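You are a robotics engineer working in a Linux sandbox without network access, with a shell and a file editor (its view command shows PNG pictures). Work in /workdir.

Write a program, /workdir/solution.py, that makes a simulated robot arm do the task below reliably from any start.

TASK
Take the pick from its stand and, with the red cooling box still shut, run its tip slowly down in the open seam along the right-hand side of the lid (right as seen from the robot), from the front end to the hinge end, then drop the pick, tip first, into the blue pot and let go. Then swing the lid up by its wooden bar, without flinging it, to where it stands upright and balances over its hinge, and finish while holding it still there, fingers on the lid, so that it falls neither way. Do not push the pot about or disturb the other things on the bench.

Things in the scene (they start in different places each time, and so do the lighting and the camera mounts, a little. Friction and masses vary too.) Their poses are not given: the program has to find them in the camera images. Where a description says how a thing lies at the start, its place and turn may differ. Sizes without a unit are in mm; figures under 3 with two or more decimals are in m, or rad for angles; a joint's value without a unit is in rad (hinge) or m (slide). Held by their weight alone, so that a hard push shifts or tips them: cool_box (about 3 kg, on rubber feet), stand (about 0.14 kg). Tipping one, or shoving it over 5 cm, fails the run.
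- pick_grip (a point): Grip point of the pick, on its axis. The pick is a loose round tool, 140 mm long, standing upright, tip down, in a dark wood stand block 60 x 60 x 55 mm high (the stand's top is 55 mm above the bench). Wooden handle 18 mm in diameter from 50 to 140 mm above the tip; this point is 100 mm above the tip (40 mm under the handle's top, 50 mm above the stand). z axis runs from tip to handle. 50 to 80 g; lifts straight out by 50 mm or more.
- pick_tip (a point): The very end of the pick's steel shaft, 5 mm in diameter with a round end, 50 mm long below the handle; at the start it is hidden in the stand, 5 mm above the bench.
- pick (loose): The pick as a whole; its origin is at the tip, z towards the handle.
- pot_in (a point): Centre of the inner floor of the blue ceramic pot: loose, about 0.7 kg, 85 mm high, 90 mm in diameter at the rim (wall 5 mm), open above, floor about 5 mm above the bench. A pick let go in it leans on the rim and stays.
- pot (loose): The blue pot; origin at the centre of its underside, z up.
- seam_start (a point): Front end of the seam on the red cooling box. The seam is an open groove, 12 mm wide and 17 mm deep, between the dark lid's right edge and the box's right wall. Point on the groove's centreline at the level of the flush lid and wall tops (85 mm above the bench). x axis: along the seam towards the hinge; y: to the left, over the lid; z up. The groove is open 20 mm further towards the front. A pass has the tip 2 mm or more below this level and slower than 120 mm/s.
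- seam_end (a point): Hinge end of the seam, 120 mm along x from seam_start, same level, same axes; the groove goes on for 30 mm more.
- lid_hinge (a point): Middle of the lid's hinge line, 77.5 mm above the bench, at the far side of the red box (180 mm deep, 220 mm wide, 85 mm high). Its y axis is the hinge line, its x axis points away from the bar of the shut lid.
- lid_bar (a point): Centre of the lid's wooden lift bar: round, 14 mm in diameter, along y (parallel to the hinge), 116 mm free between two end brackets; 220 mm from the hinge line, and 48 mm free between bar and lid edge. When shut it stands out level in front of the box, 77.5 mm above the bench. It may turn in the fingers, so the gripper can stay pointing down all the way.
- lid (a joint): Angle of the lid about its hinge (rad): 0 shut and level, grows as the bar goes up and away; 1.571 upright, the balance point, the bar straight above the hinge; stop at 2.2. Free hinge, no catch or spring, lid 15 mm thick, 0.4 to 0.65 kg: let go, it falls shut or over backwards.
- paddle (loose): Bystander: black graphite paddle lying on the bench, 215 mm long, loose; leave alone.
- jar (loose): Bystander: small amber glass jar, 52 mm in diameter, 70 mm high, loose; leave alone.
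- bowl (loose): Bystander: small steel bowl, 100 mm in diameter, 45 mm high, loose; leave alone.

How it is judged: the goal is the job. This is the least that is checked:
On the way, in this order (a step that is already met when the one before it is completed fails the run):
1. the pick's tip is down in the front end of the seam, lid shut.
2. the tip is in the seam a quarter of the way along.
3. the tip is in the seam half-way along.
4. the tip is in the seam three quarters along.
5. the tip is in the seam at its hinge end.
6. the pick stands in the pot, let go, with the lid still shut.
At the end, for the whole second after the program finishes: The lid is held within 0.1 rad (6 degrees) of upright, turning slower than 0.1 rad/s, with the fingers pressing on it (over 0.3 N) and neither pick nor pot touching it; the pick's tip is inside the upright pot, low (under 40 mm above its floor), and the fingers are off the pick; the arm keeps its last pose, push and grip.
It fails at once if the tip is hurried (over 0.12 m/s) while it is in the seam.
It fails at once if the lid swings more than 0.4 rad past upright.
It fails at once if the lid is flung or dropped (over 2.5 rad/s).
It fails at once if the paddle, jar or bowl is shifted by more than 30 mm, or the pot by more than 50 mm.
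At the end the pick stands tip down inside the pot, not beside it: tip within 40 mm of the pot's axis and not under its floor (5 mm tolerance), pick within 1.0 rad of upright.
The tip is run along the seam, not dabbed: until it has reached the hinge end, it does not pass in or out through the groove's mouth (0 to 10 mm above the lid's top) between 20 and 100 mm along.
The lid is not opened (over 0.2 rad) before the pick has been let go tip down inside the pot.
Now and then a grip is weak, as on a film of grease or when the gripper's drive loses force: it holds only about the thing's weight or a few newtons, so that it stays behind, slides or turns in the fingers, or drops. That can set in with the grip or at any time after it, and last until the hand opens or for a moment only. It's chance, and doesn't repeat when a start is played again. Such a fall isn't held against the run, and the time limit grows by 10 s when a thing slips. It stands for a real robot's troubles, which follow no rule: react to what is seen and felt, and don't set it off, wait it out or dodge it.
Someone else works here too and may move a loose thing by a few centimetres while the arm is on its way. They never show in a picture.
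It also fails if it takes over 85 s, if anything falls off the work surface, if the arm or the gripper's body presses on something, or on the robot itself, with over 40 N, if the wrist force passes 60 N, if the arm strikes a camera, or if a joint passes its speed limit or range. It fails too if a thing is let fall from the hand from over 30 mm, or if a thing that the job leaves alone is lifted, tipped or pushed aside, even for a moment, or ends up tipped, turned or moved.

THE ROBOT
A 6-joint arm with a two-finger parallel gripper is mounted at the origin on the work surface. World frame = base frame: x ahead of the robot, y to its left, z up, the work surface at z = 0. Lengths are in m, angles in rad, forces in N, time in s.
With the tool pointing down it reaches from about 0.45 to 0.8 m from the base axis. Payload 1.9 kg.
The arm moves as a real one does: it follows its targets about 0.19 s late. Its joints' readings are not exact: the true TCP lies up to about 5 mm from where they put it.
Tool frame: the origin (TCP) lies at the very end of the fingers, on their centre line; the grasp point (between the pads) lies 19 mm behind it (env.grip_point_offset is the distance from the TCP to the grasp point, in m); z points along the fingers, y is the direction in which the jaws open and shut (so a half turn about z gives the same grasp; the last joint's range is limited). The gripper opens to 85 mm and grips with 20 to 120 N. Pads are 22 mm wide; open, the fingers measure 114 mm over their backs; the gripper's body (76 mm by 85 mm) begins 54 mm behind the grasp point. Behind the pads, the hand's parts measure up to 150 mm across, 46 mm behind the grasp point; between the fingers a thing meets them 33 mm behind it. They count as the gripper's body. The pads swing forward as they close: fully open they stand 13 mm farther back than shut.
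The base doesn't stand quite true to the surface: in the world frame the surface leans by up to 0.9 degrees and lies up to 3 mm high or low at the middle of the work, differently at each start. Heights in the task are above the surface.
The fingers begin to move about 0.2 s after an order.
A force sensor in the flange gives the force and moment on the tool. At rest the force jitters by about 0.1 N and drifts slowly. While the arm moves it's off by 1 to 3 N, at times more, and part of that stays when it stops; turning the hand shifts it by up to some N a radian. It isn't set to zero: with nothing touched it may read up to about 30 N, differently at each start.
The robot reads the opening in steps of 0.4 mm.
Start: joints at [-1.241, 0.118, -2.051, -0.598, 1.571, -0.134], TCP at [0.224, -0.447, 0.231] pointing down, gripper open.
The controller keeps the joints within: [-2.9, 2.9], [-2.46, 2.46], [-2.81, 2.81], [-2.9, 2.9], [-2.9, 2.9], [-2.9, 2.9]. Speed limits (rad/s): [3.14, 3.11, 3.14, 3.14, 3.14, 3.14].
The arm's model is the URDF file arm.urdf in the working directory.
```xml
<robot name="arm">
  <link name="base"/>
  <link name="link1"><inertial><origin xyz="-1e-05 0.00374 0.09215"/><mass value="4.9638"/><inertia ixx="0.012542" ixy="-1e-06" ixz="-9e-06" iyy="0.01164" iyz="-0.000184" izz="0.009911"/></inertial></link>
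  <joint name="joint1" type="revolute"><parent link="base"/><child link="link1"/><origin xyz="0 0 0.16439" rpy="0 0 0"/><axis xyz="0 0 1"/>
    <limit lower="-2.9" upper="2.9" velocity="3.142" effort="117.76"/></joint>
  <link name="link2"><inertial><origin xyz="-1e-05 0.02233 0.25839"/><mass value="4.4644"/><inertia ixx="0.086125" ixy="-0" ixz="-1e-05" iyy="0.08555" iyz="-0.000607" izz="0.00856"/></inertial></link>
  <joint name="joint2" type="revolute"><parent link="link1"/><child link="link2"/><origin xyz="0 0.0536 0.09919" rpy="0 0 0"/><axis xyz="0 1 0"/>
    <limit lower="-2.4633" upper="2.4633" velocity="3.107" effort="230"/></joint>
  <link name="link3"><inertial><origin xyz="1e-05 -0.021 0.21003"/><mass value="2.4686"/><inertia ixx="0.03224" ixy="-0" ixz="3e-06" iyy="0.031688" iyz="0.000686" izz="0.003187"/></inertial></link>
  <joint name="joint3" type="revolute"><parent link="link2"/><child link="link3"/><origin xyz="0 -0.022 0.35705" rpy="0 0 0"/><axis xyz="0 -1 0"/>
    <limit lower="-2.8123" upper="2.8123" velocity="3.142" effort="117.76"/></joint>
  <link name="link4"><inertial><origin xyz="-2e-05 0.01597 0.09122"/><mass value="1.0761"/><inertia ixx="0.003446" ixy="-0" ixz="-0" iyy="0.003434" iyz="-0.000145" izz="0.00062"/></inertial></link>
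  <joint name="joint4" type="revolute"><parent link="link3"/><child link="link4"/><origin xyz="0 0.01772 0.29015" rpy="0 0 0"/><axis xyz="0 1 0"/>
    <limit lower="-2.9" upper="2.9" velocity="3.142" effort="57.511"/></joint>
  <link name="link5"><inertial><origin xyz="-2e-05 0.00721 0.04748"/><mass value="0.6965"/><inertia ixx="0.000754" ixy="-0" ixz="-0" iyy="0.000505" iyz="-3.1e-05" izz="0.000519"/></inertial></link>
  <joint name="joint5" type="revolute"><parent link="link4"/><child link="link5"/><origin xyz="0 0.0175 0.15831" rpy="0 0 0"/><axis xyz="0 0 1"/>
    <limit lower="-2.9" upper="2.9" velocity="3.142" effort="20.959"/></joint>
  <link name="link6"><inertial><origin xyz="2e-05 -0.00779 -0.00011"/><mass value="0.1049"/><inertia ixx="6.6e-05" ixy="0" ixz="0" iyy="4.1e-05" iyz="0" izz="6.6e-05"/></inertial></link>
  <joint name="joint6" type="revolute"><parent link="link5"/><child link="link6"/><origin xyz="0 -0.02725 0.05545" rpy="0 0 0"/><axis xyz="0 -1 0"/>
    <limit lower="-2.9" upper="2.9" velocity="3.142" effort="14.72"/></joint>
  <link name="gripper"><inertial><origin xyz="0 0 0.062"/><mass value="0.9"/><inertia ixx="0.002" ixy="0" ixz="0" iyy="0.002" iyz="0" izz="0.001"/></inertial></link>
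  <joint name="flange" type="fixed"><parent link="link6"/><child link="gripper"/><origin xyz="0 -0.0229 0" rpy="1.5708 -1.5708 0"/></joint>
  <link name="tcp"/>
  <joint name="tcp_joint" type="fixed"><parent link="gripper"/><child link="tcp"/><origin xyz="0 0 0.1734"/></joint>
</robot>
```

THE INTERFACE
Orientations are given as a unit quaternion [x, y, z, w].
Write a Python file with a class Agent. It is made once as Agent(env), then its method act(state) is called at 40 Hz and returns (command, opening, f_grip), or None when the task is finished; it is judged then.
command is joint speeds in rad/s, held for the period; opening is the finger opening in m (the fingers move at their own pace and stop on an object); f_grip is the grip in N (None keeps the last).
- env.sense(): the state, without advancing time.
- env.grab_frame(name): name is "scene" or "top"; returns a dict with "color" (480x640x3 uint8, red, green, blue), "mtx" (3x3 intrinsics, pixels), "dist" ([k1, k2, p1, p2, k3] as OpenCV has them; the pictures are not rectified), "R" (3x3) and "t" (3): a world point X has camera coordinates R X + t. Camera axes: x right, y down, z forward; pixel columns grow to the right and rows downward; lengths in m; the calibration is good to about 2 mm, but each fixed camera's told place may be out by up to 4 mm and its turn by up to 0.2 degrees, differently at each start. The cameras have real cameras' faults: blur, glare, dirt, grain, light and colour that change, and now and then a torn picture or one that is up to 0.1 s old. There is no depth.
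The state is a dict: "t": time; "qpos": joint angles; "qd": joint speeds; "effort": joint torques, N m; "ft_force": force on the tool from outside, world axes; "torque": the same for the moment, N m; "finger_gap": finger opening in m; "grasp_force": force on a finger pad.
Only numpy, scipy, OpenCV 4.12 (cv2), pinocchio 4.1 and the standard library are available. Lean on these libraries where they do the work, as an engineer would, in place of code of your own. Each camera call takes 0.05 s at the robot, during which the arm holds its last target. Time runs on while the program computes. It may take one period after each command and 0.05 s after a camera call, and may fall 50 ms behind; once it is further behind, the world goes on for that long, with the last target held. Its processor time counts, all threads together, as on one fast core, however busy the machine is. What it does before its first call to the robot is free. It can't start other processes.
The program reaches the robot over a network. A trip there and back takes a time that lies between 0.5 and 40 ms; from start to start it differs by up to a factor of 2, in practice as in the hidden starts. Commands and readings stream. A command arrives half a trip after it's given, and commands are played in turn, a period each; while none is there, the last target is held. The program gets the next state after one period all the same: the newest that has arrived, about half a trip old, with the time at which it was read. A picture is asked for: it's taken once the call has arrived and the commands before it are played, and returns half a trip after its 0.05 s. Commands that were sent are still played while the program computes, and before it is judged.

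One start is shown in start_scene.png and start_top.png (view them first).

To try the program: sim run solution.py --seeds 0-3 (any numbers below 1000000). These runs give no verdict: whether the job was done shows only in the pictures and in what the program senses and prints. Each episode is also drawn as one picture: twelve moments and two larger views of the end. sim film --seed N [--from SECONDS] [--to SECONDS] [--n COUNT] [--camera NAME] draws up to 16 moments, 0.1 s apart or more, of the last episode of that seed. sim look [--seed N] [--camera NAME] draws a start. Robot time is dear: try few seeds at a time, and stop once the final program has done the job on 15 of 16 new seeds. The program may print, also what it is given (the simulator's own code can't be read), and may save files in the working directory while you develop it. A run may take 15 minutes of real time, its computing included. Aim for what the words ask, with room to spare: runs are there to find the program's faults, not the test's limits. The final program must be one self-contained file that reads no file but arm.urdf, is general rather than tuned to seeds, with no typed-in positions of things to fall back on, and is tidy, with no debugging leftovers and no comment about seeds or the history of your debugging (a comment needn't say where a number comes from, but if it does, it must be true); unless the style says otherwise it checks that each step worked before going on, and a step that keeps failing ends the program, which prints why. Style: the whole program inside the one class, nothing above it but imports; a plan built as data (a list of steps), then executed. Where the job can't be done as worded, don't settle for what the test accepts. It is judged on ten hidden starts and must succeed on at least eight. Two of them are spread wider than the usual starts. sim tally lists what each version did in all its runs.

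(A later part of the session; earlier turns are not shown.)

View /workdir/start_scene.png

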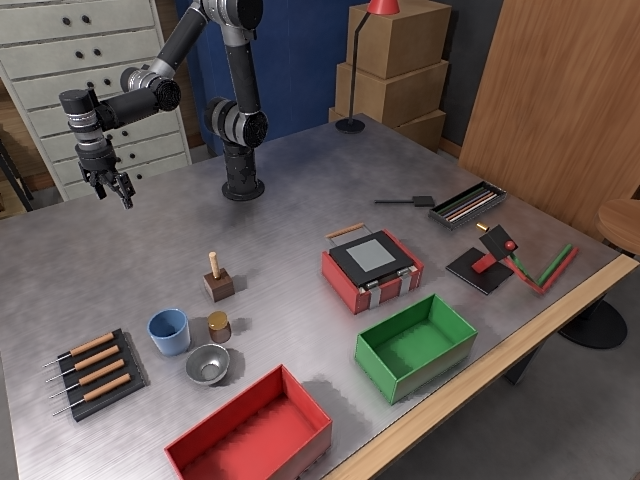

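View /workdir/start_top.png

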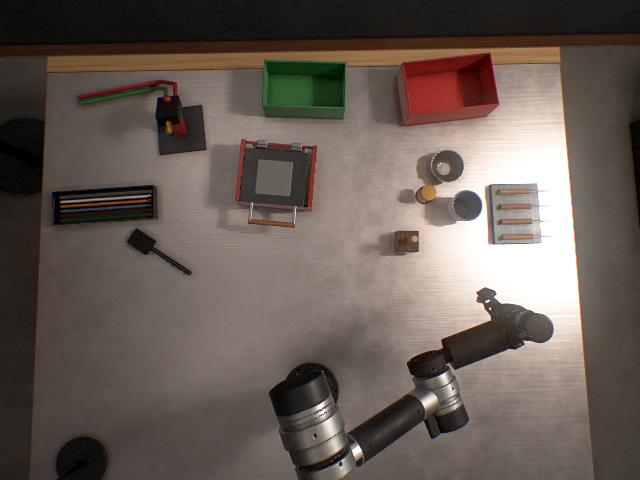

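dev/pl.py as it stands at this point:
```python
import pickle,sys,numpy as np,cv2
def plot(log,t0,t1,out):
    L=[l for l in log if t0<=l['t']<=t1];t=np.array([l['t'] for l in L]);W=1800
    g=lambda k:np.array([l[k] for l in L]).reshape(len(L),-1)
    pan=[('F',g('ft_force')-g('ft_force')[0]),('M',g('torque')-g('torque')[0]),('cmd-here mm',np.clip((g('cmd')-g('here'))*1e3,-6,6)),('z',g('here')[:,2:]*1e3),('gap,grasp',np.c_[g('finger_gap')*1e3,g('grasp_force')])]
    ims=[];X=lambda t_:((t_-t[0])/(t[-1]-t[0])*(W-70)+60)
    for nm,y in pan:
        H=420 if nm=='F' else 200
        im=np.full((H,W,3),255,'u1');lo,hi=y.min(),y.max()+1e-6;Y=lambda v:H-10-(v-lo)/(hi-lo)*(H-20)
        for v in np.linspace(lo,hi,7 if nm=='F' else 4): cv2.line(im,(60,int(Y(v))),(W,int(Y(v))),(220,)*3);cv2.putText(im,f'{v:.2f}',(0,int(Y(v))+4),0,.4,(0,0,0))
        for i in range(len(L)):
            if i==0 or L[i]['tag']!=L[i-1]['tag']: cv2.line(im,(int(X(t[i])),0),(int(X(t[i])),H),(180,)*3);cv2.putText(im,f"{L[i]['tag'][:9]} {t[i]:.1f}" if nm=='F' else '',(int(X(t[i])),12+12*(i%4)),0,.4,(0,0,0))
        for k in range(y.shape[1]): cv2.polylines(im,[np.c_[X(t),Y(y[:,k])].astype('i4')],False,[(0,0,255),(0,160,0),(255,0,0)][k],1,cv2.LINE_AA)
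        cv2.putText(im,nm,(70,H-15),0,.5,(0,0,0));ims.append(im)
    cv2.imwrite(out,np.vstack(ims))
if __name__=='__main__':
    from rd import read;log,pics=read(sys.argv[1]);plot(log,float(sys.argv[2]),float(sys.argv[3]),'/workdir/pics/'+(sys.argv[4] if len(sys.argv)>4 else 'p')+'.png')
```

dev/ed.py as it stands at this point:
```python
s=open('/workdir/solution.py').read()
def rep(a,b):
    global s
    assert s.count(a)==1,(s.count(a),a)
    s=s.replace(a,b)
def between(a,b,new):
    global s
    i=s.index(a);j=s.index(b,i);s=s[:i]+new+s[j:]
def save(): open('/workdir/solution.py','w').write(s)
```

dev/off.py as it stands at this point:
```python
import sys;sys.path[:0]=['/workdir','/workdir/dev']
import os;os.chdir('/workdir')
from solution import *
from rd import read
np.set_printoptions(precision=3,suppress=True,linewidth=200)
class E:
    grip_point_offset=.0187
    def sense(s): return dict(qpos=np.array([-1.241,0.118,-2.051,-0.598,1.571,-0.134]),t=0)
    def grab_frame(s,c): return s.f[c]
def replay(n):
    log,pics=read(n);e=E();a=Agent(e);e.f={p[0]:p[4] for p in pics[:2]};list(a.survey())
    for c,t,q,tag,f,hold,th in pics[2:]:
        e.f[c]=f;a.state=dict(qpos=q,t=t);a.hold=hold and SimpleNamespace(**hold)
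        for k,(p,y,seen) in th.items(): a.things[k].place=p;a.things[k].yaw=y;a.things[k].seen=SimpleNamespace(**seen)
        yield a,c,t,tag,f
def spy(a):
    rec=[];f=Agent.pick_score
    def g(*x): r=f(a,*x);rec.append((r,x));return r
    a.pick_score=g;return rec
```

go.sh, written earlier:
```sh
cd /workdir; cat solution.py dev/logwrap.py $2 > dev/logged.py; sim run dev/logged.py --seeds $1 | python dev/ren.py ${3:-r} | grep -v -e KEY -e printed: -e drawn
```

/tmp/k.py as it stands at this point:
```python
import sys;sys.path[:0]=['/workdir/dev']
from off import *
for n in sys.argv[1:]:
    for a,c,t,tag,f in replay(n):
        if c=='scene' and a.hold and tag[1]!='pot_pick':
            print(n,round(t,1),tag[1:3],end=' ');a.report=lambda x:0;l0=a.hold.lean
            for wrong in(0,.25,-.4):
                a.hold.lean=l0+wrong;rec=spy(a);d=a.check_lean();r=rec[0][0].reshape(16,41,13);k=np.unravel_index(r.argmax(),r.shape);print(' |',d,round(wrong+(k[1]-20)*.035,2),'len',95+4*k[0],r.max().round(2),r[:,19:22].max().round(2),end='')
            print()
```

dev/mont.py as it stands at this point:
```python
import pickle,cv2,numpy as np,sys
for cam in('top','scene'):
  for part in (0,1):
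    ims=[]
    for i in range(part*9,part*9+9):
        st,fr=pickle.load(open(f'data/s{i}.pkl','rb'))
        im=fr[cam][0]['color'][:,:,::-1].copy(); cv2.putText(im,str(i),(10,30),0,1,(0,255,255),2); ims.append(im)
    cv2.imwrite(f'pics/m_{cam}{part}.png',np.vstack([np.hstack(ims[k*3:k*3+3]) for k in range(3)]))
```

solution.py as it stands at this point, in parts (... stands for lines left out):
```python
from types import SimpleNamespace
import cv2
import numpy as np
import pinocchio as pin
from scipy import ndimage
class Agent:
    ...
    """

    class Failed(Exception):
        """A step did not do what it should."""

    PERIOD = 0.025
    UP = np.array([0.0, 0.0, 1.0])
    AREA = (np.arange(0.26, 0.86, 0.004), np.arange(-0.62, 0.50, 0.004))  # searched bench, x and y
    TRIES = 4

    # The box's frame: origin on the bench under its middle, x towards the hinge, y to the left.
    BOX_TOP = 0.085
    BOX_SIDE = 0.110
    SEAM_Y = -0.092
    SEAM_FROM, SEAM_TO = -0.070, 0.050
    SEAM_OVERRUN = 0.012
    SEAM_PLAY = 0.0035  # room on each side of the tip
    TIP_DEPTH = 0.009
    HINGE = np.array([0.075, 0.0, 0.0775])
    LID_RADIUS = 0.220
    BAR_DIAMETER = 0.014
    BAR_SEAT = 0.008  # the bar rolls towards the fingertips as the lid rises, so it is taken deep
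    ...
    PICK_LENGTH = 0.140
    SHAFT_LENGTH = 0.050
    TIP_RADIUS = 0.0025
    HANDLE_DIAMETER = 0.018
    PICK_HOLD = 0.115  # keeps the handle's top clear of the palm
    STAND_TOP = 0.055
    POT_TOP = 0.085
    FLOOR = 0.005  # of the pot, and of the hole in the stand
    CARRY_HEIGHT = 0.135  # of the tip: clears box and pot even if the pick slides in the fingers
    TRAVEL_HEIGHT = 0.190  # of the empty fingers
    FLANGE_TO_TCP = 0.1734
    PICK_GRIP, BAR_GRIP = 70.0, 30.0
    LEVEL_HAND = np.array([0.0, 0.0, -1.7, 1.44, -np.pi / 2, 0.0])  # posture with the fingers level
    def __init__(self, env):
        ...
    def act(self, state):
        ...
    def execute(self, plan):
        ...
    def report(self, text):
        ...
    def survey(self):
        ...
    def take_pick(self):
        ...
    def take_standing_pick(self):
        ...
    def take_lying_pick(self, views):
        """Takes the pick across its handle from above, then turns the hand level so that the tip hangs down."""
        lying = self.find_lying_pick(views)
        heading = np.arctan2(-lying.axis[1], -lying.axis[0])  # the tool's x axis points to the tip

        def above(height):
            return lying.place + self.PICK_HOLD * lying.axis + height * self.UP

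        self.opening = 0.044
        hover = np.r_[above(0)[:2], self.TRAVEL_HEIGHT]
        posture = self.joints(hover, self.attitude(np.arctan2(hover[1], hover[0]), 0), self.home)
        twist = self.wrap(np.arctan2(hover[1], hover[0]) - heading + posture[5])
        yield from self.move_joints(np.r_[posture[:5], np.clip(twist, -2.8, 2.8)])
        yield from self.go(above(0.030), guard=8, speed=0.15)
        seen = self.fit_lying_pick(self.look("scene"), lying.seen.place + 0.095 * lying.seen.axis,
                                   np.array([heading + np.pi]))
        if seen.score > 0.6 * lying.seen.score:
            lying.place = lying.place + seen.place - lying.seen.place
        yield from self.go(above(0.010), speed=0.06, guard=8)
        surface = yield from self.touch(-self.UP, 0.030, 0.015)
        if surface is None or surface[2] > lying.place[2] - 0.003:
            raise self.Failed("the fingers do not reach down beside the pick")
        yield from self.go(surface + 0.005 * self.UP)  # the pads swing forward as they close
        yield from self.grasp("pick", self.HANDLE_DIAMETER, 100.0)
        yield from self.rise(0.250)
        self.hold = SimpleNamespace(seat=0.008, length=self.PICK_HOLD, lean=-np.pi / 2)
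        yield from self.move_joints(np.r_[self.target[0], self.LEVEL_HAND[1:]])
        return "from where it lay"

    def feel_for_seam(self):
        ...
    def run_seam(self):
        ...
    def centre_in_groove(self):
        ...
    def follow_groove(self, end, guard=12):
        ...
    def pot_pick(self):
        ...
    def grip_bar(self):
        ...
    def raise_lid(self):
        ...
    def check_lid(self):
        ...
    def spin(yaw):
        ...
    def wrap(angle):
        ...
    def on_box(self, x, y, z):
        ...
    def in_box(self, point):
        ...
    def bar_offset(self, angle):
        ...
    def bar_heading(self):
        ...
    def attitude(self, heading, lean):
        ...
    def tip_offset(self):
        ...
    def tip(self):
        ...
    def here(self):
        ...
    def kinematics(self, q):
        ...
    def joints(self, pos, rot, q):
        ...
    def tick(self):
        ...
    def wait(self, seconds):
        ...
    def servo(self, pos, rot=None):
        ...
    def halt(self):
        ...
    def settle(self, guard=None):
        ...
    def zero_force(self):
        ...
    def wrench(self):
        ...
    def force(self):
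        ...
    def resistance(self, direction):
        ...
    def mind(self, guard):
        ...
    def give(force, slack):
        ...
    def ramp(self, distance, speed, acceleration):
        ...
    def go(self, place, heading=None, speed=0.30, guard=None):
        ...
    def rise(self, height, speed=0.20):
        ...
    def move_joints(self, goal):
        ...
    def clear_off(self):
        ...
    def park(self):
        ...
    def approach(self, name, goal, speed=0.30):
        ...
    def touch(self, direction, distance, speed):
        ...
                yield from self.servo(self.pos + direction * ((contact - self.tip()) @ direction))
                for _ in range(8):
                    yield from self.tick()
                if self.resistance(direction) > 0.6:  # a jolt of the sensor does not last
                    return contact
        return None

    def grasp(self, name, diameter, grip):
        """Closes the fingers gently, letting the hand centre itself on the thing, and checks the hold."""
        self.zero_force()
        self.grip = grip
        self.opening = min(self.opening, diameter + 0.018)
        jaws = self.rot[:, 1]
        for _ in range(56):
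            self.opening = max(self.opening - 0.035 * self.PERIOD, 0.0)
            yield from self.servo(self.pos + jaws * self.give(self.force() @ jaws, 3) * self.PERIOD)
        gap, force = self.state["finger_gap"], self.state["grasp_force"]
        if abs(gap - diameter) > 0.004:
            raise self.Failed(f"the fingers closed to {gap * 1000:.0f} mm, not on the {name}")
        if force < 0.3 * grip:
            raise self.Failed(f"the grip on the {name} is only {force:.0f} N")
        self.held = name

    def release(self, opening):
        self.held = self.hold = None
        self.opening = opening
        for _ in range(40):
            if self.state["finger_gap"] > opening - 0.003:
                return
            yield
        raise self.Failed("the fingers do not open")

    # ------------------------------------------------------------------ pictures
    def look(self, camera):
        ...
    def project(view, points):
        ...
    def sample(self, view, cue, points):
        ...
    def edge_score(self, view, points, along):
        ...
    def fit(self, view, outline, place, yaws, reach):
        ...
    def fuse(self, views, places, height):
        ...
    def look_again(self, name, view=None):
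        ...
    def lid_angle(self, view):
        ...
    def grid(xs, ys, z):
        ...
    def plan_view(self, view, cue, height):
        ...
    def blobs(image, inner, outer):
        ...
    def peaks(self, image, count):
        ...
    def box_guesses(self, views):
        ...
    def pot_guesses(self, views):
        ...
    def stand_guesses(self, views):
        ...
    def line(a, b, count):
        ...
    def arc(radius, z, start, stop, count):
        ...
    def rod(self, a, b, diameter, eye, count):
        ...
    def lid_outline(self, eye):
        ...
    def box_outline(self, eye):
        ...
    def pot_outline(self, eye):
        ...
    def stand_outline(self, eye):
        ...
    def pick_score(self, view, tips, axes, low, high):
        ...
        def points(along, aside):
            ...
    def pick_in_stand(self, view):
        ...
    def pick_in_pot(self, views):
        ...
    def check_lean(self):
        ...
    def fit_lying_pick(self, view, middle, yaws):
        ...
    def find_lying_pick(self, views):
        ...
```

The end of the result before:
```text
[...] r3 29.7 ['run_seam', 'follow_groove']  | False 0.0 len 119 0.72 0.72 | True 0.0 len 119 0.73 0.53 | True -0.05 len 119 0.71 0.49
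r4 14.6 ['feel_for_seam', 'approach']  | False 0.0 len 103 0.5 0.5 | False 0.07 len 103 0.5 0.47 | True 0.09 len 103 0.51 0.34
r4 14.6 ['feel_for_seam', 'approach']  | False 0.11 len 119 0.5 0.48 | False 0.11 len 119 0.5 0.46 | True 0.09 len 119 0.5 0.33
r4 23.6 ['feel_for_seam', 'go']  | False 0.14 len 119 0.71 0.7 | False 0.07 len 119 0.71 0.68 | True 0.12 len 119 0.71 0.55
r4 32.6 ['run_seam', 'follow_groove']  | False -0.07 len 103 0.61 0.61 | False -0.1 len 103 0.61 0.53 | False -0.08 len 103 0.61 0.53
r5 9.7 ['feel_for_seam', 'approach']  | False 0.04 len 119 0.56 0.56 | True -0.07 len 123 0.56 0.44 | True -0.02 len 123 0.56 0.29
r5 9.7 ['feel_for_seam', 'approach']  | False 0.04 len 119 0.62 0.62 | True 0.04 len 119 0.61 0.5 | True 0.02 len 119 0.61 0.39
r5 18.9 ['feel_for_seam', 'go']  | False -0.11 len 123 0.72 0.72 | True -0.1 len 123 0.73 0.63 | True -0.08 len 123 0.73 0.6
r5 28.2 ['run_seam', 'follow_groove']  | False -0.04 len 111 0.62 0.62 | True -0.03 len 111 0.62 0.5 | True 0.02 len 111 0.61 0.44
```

```bash
cd /workdir; cat > dev/inj.py <<'E'

Base2=Agent
class Agent(Base2):
    t_inj=None
    def act(s,st):
        r=super().act(st)
        if r is None: return r
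        n=s.tag()
        if s.t_inj is None and 'feel_for_seam' in n and 'approach' in n and s.in_box(s.here())[1]>-0.19:
            s.t_inj=st['t'];print('INJECT',st['t'])
        if s.t_inj is not None and st['t']<s.t_inj+0.3: r=(r[0],0.03,r[2])
        return r
E
time bash dev/go.sh 6-7 dev/inj.py i
```

```text
seed 6: stopped at 85.00 s: out of time (85.0 s, 2.45 s of it while the program computed)
  peaks (forces smoothed over 0.04 s; joint_speed as a share of its limit): {'wrist_N': 26.54, 'joint_speed': 0.57}
      0.0 s  find the things: box at [0.58  0.079], pot at [ 0.465 -0.115], stand at [ 0.435 -0.407]
      7.1 s  take the pick: from the stand, fingers 16.4 mm apart
    INJECT 8.6083
      9.3 s  feel for the seam failed: the pick slipped out of the fingers
     21.5 s  take the pick failed: the grip on the pick is only 20 N
     40.2 s  take the pick: from where it lay
     49.7 s  feel for the seam: -0.5 mm aside and +8.0 mm up from where it was seen
     60.4 s  run the seam: groove felt at both ends, -0.6 and -0.6 mm from where expected
     77.2 s  put the pick in the pot: felt on its floor and seen leaning in it
     82.5 s  grip the bar: +1.2 mm from where it was seen
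seed 7: ran (20.91 s, 4.17 s of it while the program computed)
  peaks (forces smoothed over 0.04 s; joint_speed as a share of its limit): {'wrist_N': 2.44, 'joint_speed': 0.44}
      0.0 s  find the things: box at [0.522 0.201], pot at [ 0.403 -0.428], stand at [ 0.47  -0.257]
      7.3 s  take the pick: from the stand, fingers 16.4 mm apart
    INJECT 8.6917
      9.4 s  feel for the seam failed: the pick slipped out of the fingers
     12.4 s  take the pick failed: the pick is not seen lying on the bench or the lid
     14.5 s  take the pick failed: the pick is not seen lying on the bench or the lid
     16.1 s  take the pick failed: the pick is not seen lying on the bench or the lid
     17.9 s  take the pick failed: the pick is not seen lying on the bench or the lid
     19.6 s  giving up: 'take the pick' failed 4 times
2 run

real	6m49.192s
user	0m0.210s
sys	0m0.125s
```

```bash
cd /workdir; ls -t pics | head -3; cp pics/$(ls -t pics | grep '_7.png' | head -1) pics/a.png; cp pics/$(ls -t pics | grep '_6.png' | head -1) pics/b.png; cd dev; python pl.py i6 9 85
```

View /workdir/pics/a.png

View /workdir/pics/b.png

View /workdir/pics/p.png

```text
film_29_7.png
film_29_6.png
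p.png
```

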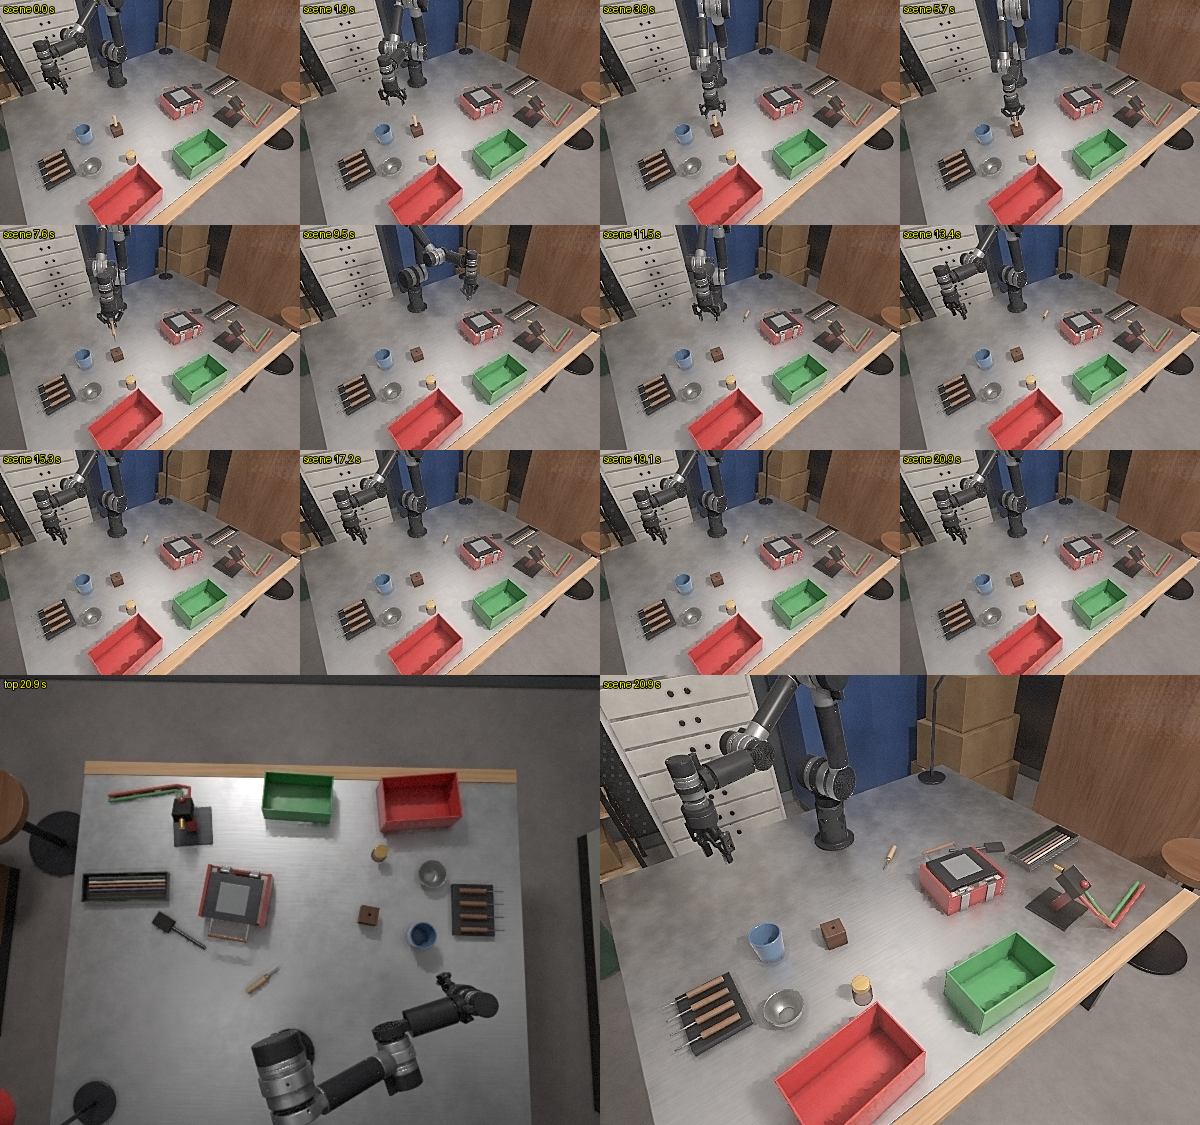

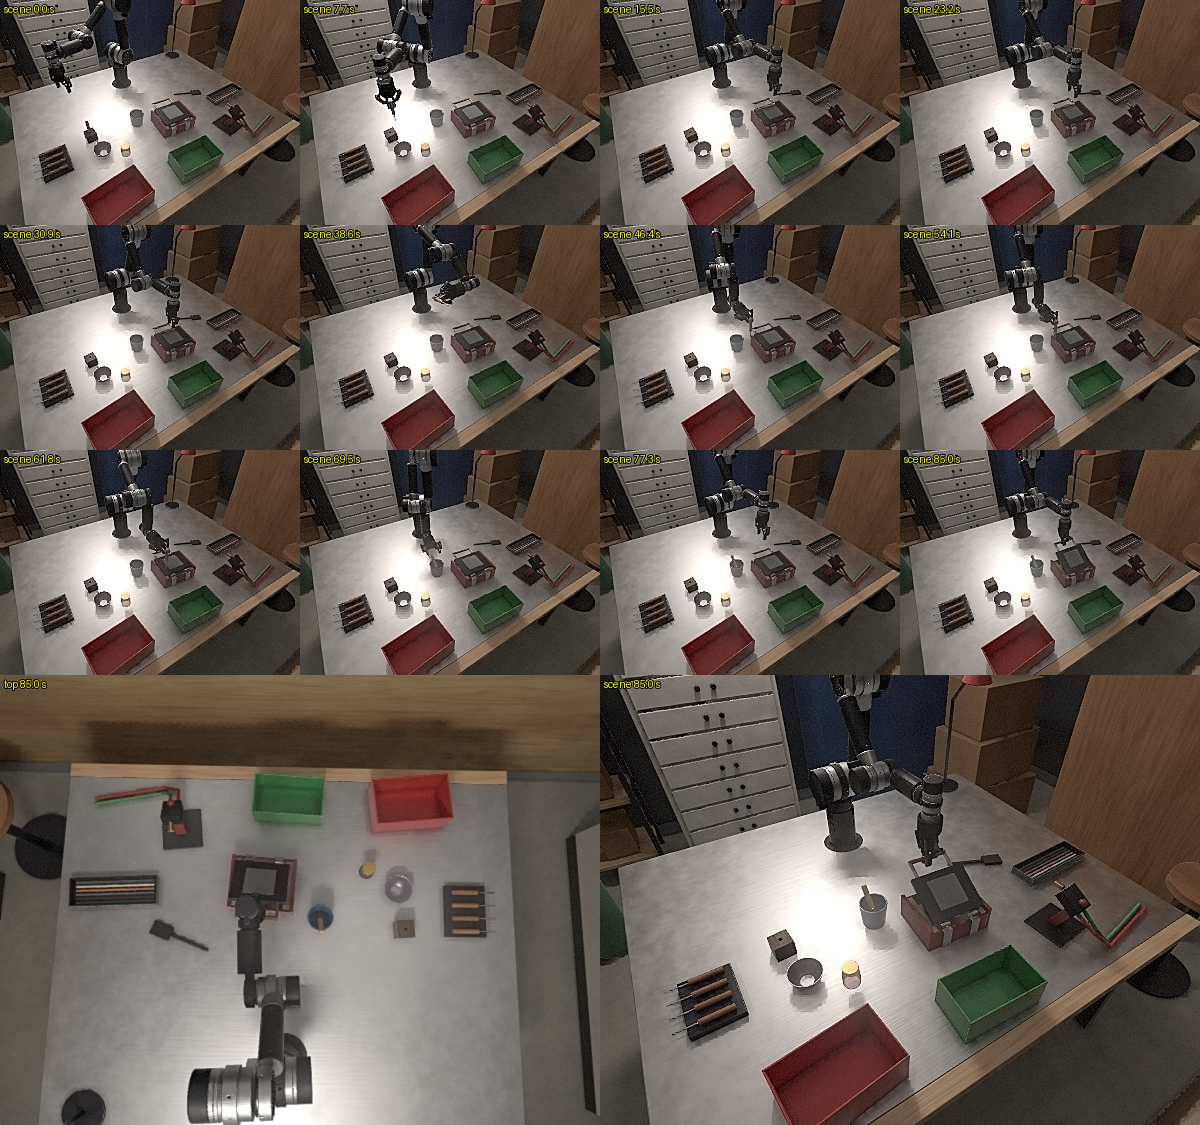

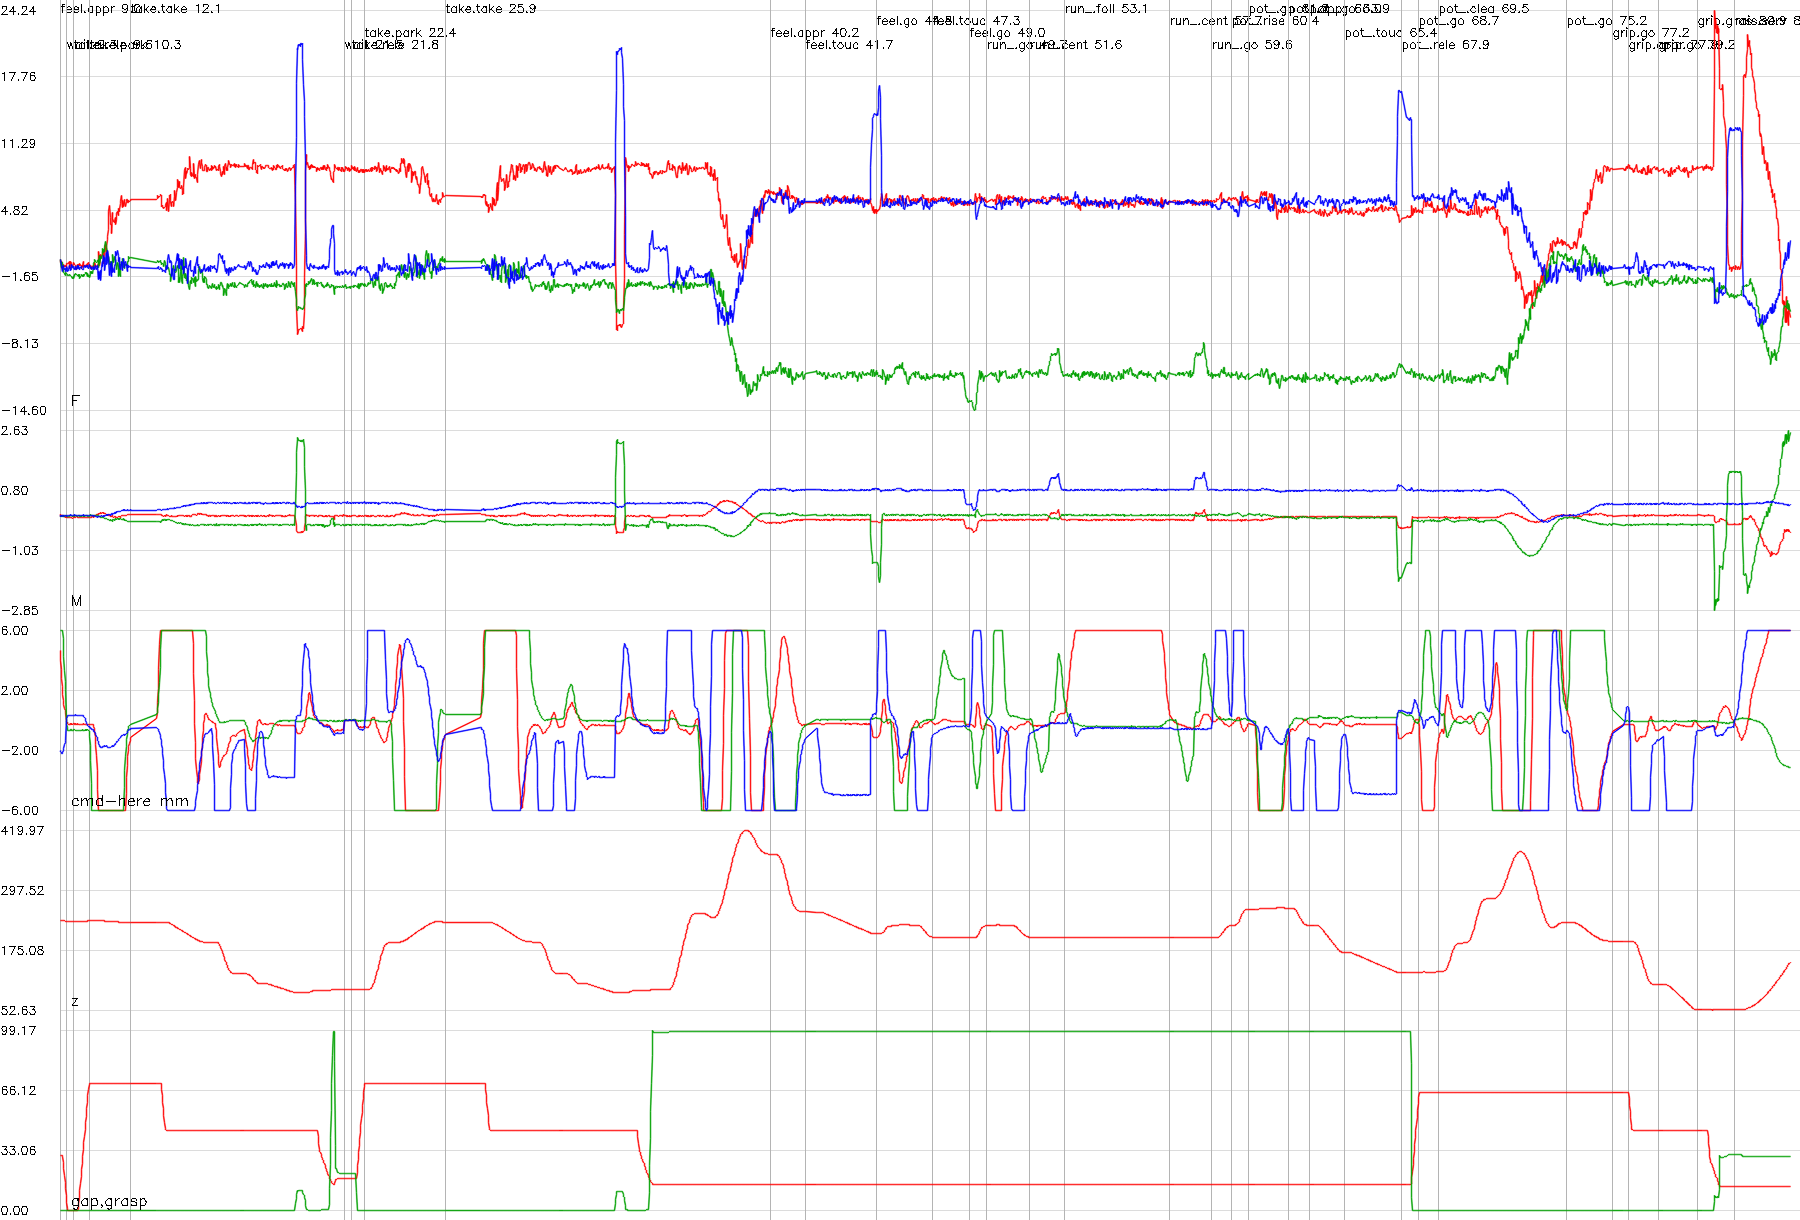

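```bash
cd /workdir/dev; python - <<'E'
from ed import *
between('    def grasp(','    def release(','''    def grasp(self, name, diameter, grip):
        """Closes the fingers gently, letting the hand centre itself on the thing; a weak grip is made anew."""
        self.zero_force()
        self.grip = grip
        jaws = self.rot[:, 1]
        for _ in range(3):
            self.opening = min(self.opening, diameter + 0.018)
            for _ in range(56):
                self.opening = max(self.opening - 0.035 * self.PERIOD, 0.0)
                yield from self.servo(self.pos + jaws * self.give(self.force() @ jaws, 3) * self.PERIOD)
            gap, force = self.state["finger_gap"], self.state["grasp_force"]
            if abs(gap - diameter) > 0.005:
                raise self.Failed(f"the fingers closed to {gap * 1000:.0f} mm, not on the {name}")
            if force > 0.5 * grip:
                self.held = name
                return
            self.report(f"the grip on the {name} is only {force:.0f} N")
            yield from self.release(diameter + 0.026)
        raise self.Failed(f"the grip on the {name} stays weak")

''')
rep('np.arange(0.26, 0.86, 0.004)','np.arange(0.14, 0.86, 0.004)')
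rep('''        posture = self.joints(hover''','''        if np.hypot(*hover[:2]) < 0.35:
            raise self.Failed("the pick lies too near the robot's base to be reached")
        posture = self.joints(hover''')
rep('self.touch(-self.UP, 0.030, 0.015)','self.touch(-self.UP, 0.030, 0.012)')
save()
E
cd ..; cat > /tmp/k.py <<'E'
import sys;sys.path[:0]=['/workdir/dev']
from off import *
import pickle
for n in ('i6','i7'):
    L=None
    for a,c,t,tag,f in replay(n):
        if c=='scene' and L=='top' and tag[1]=='take_pick':
            V=[a.look('top'),a.look('scene')];x=a.find_lying_pick(V);print(n,t,x.place,x.axis,x.seen,a.fit_lying_pick(V[0],x.place+.095*x.axis,np.arange(48)*np.pi/24))
        L=c
for i in range(20):
    e=E();e.f={c:x[0] for c,x in pickle.load(open(f'data/s{i}.pkl','rb'))[1].items()};a=Agent(e);print(list(a.survey()) and [round(float(t.seen.score),2) for t in a.things.values()],end='')
E
python /tmp/k.py; time bash dev/go.sh 8-15
```

```text
i6 12.1083 [0.505 0.    0.096] [0.131 0.991 0.   ] namespace(score=np.float32(0.7106226), place=array([0.502, 0.004, 0.094]), axis=array([0.091, 0.996, 0.   ])) namespace(score=np.float32(1.0191443), place=array([ 0.507, -0.002,  0.096]), axis=array([0.111, 0.994, 0.   ]))
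i6 25.925 [ 0.496 -0.002  0.096] [0.131 0.991 0.   ] namespace(score=np.float32(0.7315892), place=array([ 0.49 , -0.001,  0.094]), axis=array([0.19 , 0.982, 0.   ])) namespace(score=np.float32(1.0174283), place=array([ 0.499, -0.   ,  0.096]), axis=array([0.131, 0.991, 0.   ]))
i7 12.4167 [0.284 0.053 0.016] [-0.625  0.781  0.   ] namespace(score=np.float32(0.62420326), place=array([0.268, 0.07 , 0.009]), axis=array([-0.64 ,  0.768,  0.   ])) namespace(score=np.float32(0.9018792), place=array([0.286, 0.044, 0.016]), axis=array([-0.609,  0.793,  0.   ]))
i7 14.4583 [0.284 0.053 0.016] [-0.625  0.781  0.   ] namespace(score=np.float32(0.62193245), place=array([0.268, 0.07 , 0.009]), axis=array([-0.64 ,  0.768,  0.   ])) namespace(score=np.float32(0.90105116), place=array([0.286, 0.044, 0.016]), axis=array([-0.609,  0.793,  0.   ]))
i7 16.0833 [0.284 0.053 0.016] [-0.625  0.781  0.   ] namespace(score=np.float32(0.62352675), place=array([0.268, 0.07 , 0.009]), axis=array([-0.64 ,  0.768,  0.   ])) namespace(score=np.float32(0.89919627), place=array([0.286, 0.044, 0.016]), axis=array([-0.609,  0.793,  0.   ]))
i7 17.95 [0.284 0.053 0.016] [-0.625  0.781  0.   ] namespace(score=np.float32(0.62305), place=array([0.268, 0.07 , 0.009]), axis=array([-0.64 ,  0.768,  0.   ])) namespace(score=np.float32(0.90301394), place=array([0.286, 0.044, 0.016]), axis=array([-0.609,  0.793,  0.   ]))
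[0.42, 0.51, 0.49][0.46, 0.58, 0.46][0.61, 0.45, 0.47][0.57, 0.47, 0.42][0.61, 0.56, 0.54][0.46, 0.42, 0.48][0.58, 0.62, 0.55][0.53, 0.41, 0.45][0.55, 0.53, 0.54][0.49, 0.47, 0.42][0.5, 0.54, 0.44][0.58, 0.58, 0.52][0.56, 0.46, 0.44][0.58, 0.45, 0.41][0.55, 0.39, 0.4][0.56, 0.38, 0.45][0.57, 0.39, 0.37][0.48, 0.47, 0.44][0.51, 0.53, 0.51][0.57, 0.48, 0.41]seed 8: ran (57.59 s, 1.02 s of it while the program computed)
  peaks (forces smoothed over 0.04 s; joint_speed as a share of its limit): {'wrist_N': 13.24, 'joint_speed': 0.35}; upsets: ['cool_box was moved 16 mm at 44.1 s']
      0.0 s  find the things: box at [0.554 0.167], pot at [ 0.406 -0.381], stand at [ 0.425 -0.262]
      7.2 s  take the pick: from the stand, fingers 16.4 mm apart
     17.8 s  feel for the seam: -0.1 mm aside and +0.9 mm up from where it was seen
     28.7 s  run the seam: groove felt at both ends, -0.5 and +0.3 mm from where expected
     42.3 s  put the pick in the pot: felt on its floor and seen leaning in it
     44.6 s  the box has moved by 16 mm
     49.1 s  grip the bar: +0.7 mm from where it was seen
     55.7 s  raise the lid: force up to 14 N, the bar crept 9 mm along the fingers
     56.0 s  check the lid: seen at 1.590 rad, held with 30 N
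seed 9: ran (56.18 s, 1.33 s of it while the program computed)
  peaks (forces smoothed over 0.04 s; joint_speed as a share of its limit): {'wrist_N': 14.82, 'joint_speed': 0.52}; upsets: ['cool_box was moved 22 mm at 42.3 s']
      0.0 s  find the things: box at [0.627 0.053], pot at [ 0.368 -0.229], stand at [ 0.449 -0.321]
      7.2 s  take the pick: from the stand, fingers 16.4 mm apart
     17.1 s  feel for the seam: -3.4 mm aside and -0.3 mm up from where it was seen
     28.2 s  run the seam: groove felt at both ends, -0.6 and +0.1 mm from where expected
     40.8 s  put the pick in the pot: felt on its floor and seen leaning in it
     42.9 s  the box has moved by 23 mm
     47.6 s  grip the bar: +0.9 mm from where it was seen
     54.3 s  raise the lid: force up to 15 N, the bar crept 7 mm along the fingers
     54.6 s  check the lid: seen at 1.570 rad, held with 31 N
seed 10: ran (56.23 s, 1.09 s of it while the program computed)
  peaks (forces smoothed over 0.04 s; joint_speed as a share of its limit): {'wrist_N': 17.76, 'joint_speed': 0.51}
      0.0 s  find the things: box at [0.542 0.13 ], pot at [ 0.435 -0.247], stand at [ 0.456 -0.389]
      2.1 s  take the pick failed: met something at [ 0.436 -0.393  0.167]
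      7.8 s  take the pick: from the stand, fingers 16.4 mm apart
     18.0 s  feel for the seam: -4.0 mm aside and +2.2 mm up from where it was seen
     29.2 s  run the seam: groove felt at both ends, -0.2 and -1.2 mm from where expected
     41.9 s  put the pick in the pot: felt on its floor and seen leaning in it
     47.6 s  grip the bar: +1.2 mm from where it was seen
     54.3 s  raise the lid: force up to 18 N, the bar crept 8 mm along the fingers
     54.6 s  check the lid: seen at 1.545 rad, held with 30 N
seed 11: ran (55.1 s, 0.68 s of it while the program computed)
  peaks (forces smoothed over 0.04 s; joint_speed as a share of its limit): {'wrist_N': 16.83, 'joint_speed': 0.42}
      0.0 s  find the things: box at [0.609 0.02 ], pot at [ 0.589 -0.386], stand at [ 0.449 -0.25 ]
      7.3 s  take the pick: from the stand, fingers 16.4 mm apart
     17.4 s  feel for the seam: +3.5 mm aside and +0.4 mm up from where it was seen
     28.5 s  run the seam: groove felt at both ends, -0.4 and -0.7 mm from where expected
     41.0 s  put the pick in the pot: felt on its floor and seen leaning in it
     46.5 s  grip the bar: +1.3 mm from where it was seen
     53.2 s  raise the lid: force up to 17 N, the bar crept 11 mm along the fingers
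     53.5 s  check the lid: seen at 1.550 rad, held with 31 N
seed 12: ran (54.96 s, 0.64 s of it while the program computed)
  peaks (forces smoothed over 0.04 s; joint_speed as a share of its limit): {'wrist_N': 16.08, 'joint_speed': 0.59}
      0.0 s  find the things: box at [0.557 0.121], pot at [ 0.386 -0.163], stand at [ 0.529 -0.287]
      7.5 s  take the pick: from the stand, fingers 16.4 mm apart
     17.7 s  feel for the seam: -1.8 mm aside and -1.4 mm up from where it was seen
     28.5 s  run the seam: groove felt at both ends, -0.5 and -0.1 mm from where expected
     40.9 s  put the pick in the pot: felt on its floor and seen leaning in it
     46.4 s  grip the bar: +1.1 mm from where it was seen
     53.1 s  raise the lid: force up to 17 N, the bar crept 12 mm along the fingers
     53.4 s  check the lid: seen at 1.545 rad, held with 31 N
seed 13: ran (56.23 s, 1.02 s of it while the program computed)
  peaks (forces smoothed over 0.04 s; joint_speed as a share of its limit): {'wrist_N': 14.37, 'joint_speed': 0.37}; upsets: ['cool_box was moved 32 mm at 2.6 s']
      0.0 s  find the things: box at [0.567 0.046], pot at [ 0.508 -0.458], stand at [ 0.47  -0.138]
      7.6 s  take the pick: from the stand, fingers 16.4 mm apart
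      8.8 s  the box has moved by 32 mm
     18.5 s  feel for the seam: -3.1 mm aside and +2.6 mm up from where it was seen
     29.3 s  run the seam: groove felt at both ends, -0.5 and +0.9 mm from where expected
     42.4 s  put the pick in the pot: felt on its floor and seen leaning in it
     47.7 s  grip the bar: +1.0 mm from where it was seen
     54.3 s  raise the lid: force up to 15 N, the bar crept 7 mm along the fingers
     54.6 s  check the lid: seen at 1.575 rad, held with 31 N
seed 14: ran (55.01 s, 0.6 s of it while the program computed)
  peaks (forces smoothed over 0.04 s; joint_speed as a share of its limit): {'wrist_N': 13.8, 'joint_speed': 0.45}
      0.0 s  find the things: box at [0.553 0.116], pot at [ 0.507 -0.245], stand at [ 0.596 -0.148]
      7.8 s  take the pick: from the stand, fingers 16.4 mm apart
     17.4 s  feel for the seam: -5.3 mm aside and -1.3 mm up from where it was seen
     28.8 s  run the seam: groove felt at both ends, -0.4 and -1.0 mm from where expected
     41.0 s  put the pick in the pot: felt on its floor and seen leaning in it
     46.4 s  grip the bar: +1.3 mm from where it was seen
     53.1 s  raise the lid: force up to 15 N, the bar crept 10 mm along the fingers
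     53.4 s  check the lid: seen at 1.560 rad, held with 31 N
seed 15: ran (55.03 s, 0.48 s of it while the program computed)
  peaks (forces smoothed over 0.04 s; joint_speed as a share of its limit): {'wrist_N': 18.86, 'joint_speed': 0.38}
      0.0 s  find the things: box at [0.622 0.117], pot at [ 0.421 -0.327], stand at [ 0.523 -0.171]
      7.6 s  take the pick: from the stand, fingers 16.4 mm apart
     16.9 s  feel for the seam: -2.7 mm aside and +3.1 mm up from where it was seen
     28.0 s  run the seam: groove felt at both ends, -0.4 and -1.0 mm from where expected
     41.3 s  put the pick in the pot: felt on its floor and seen leaning in it
     46.5 s  grip the bar: +0.9 mm from where it was seen
     53.1 s  raise the lid: force up to 21 N, the bar crept 10 mm along the fingers
     53.4 s  check the lid: seen at 1.570 rad, held with 30 N
8 run

real	8m19.376s
user	0m0.203s
sys	0m0.102s
```

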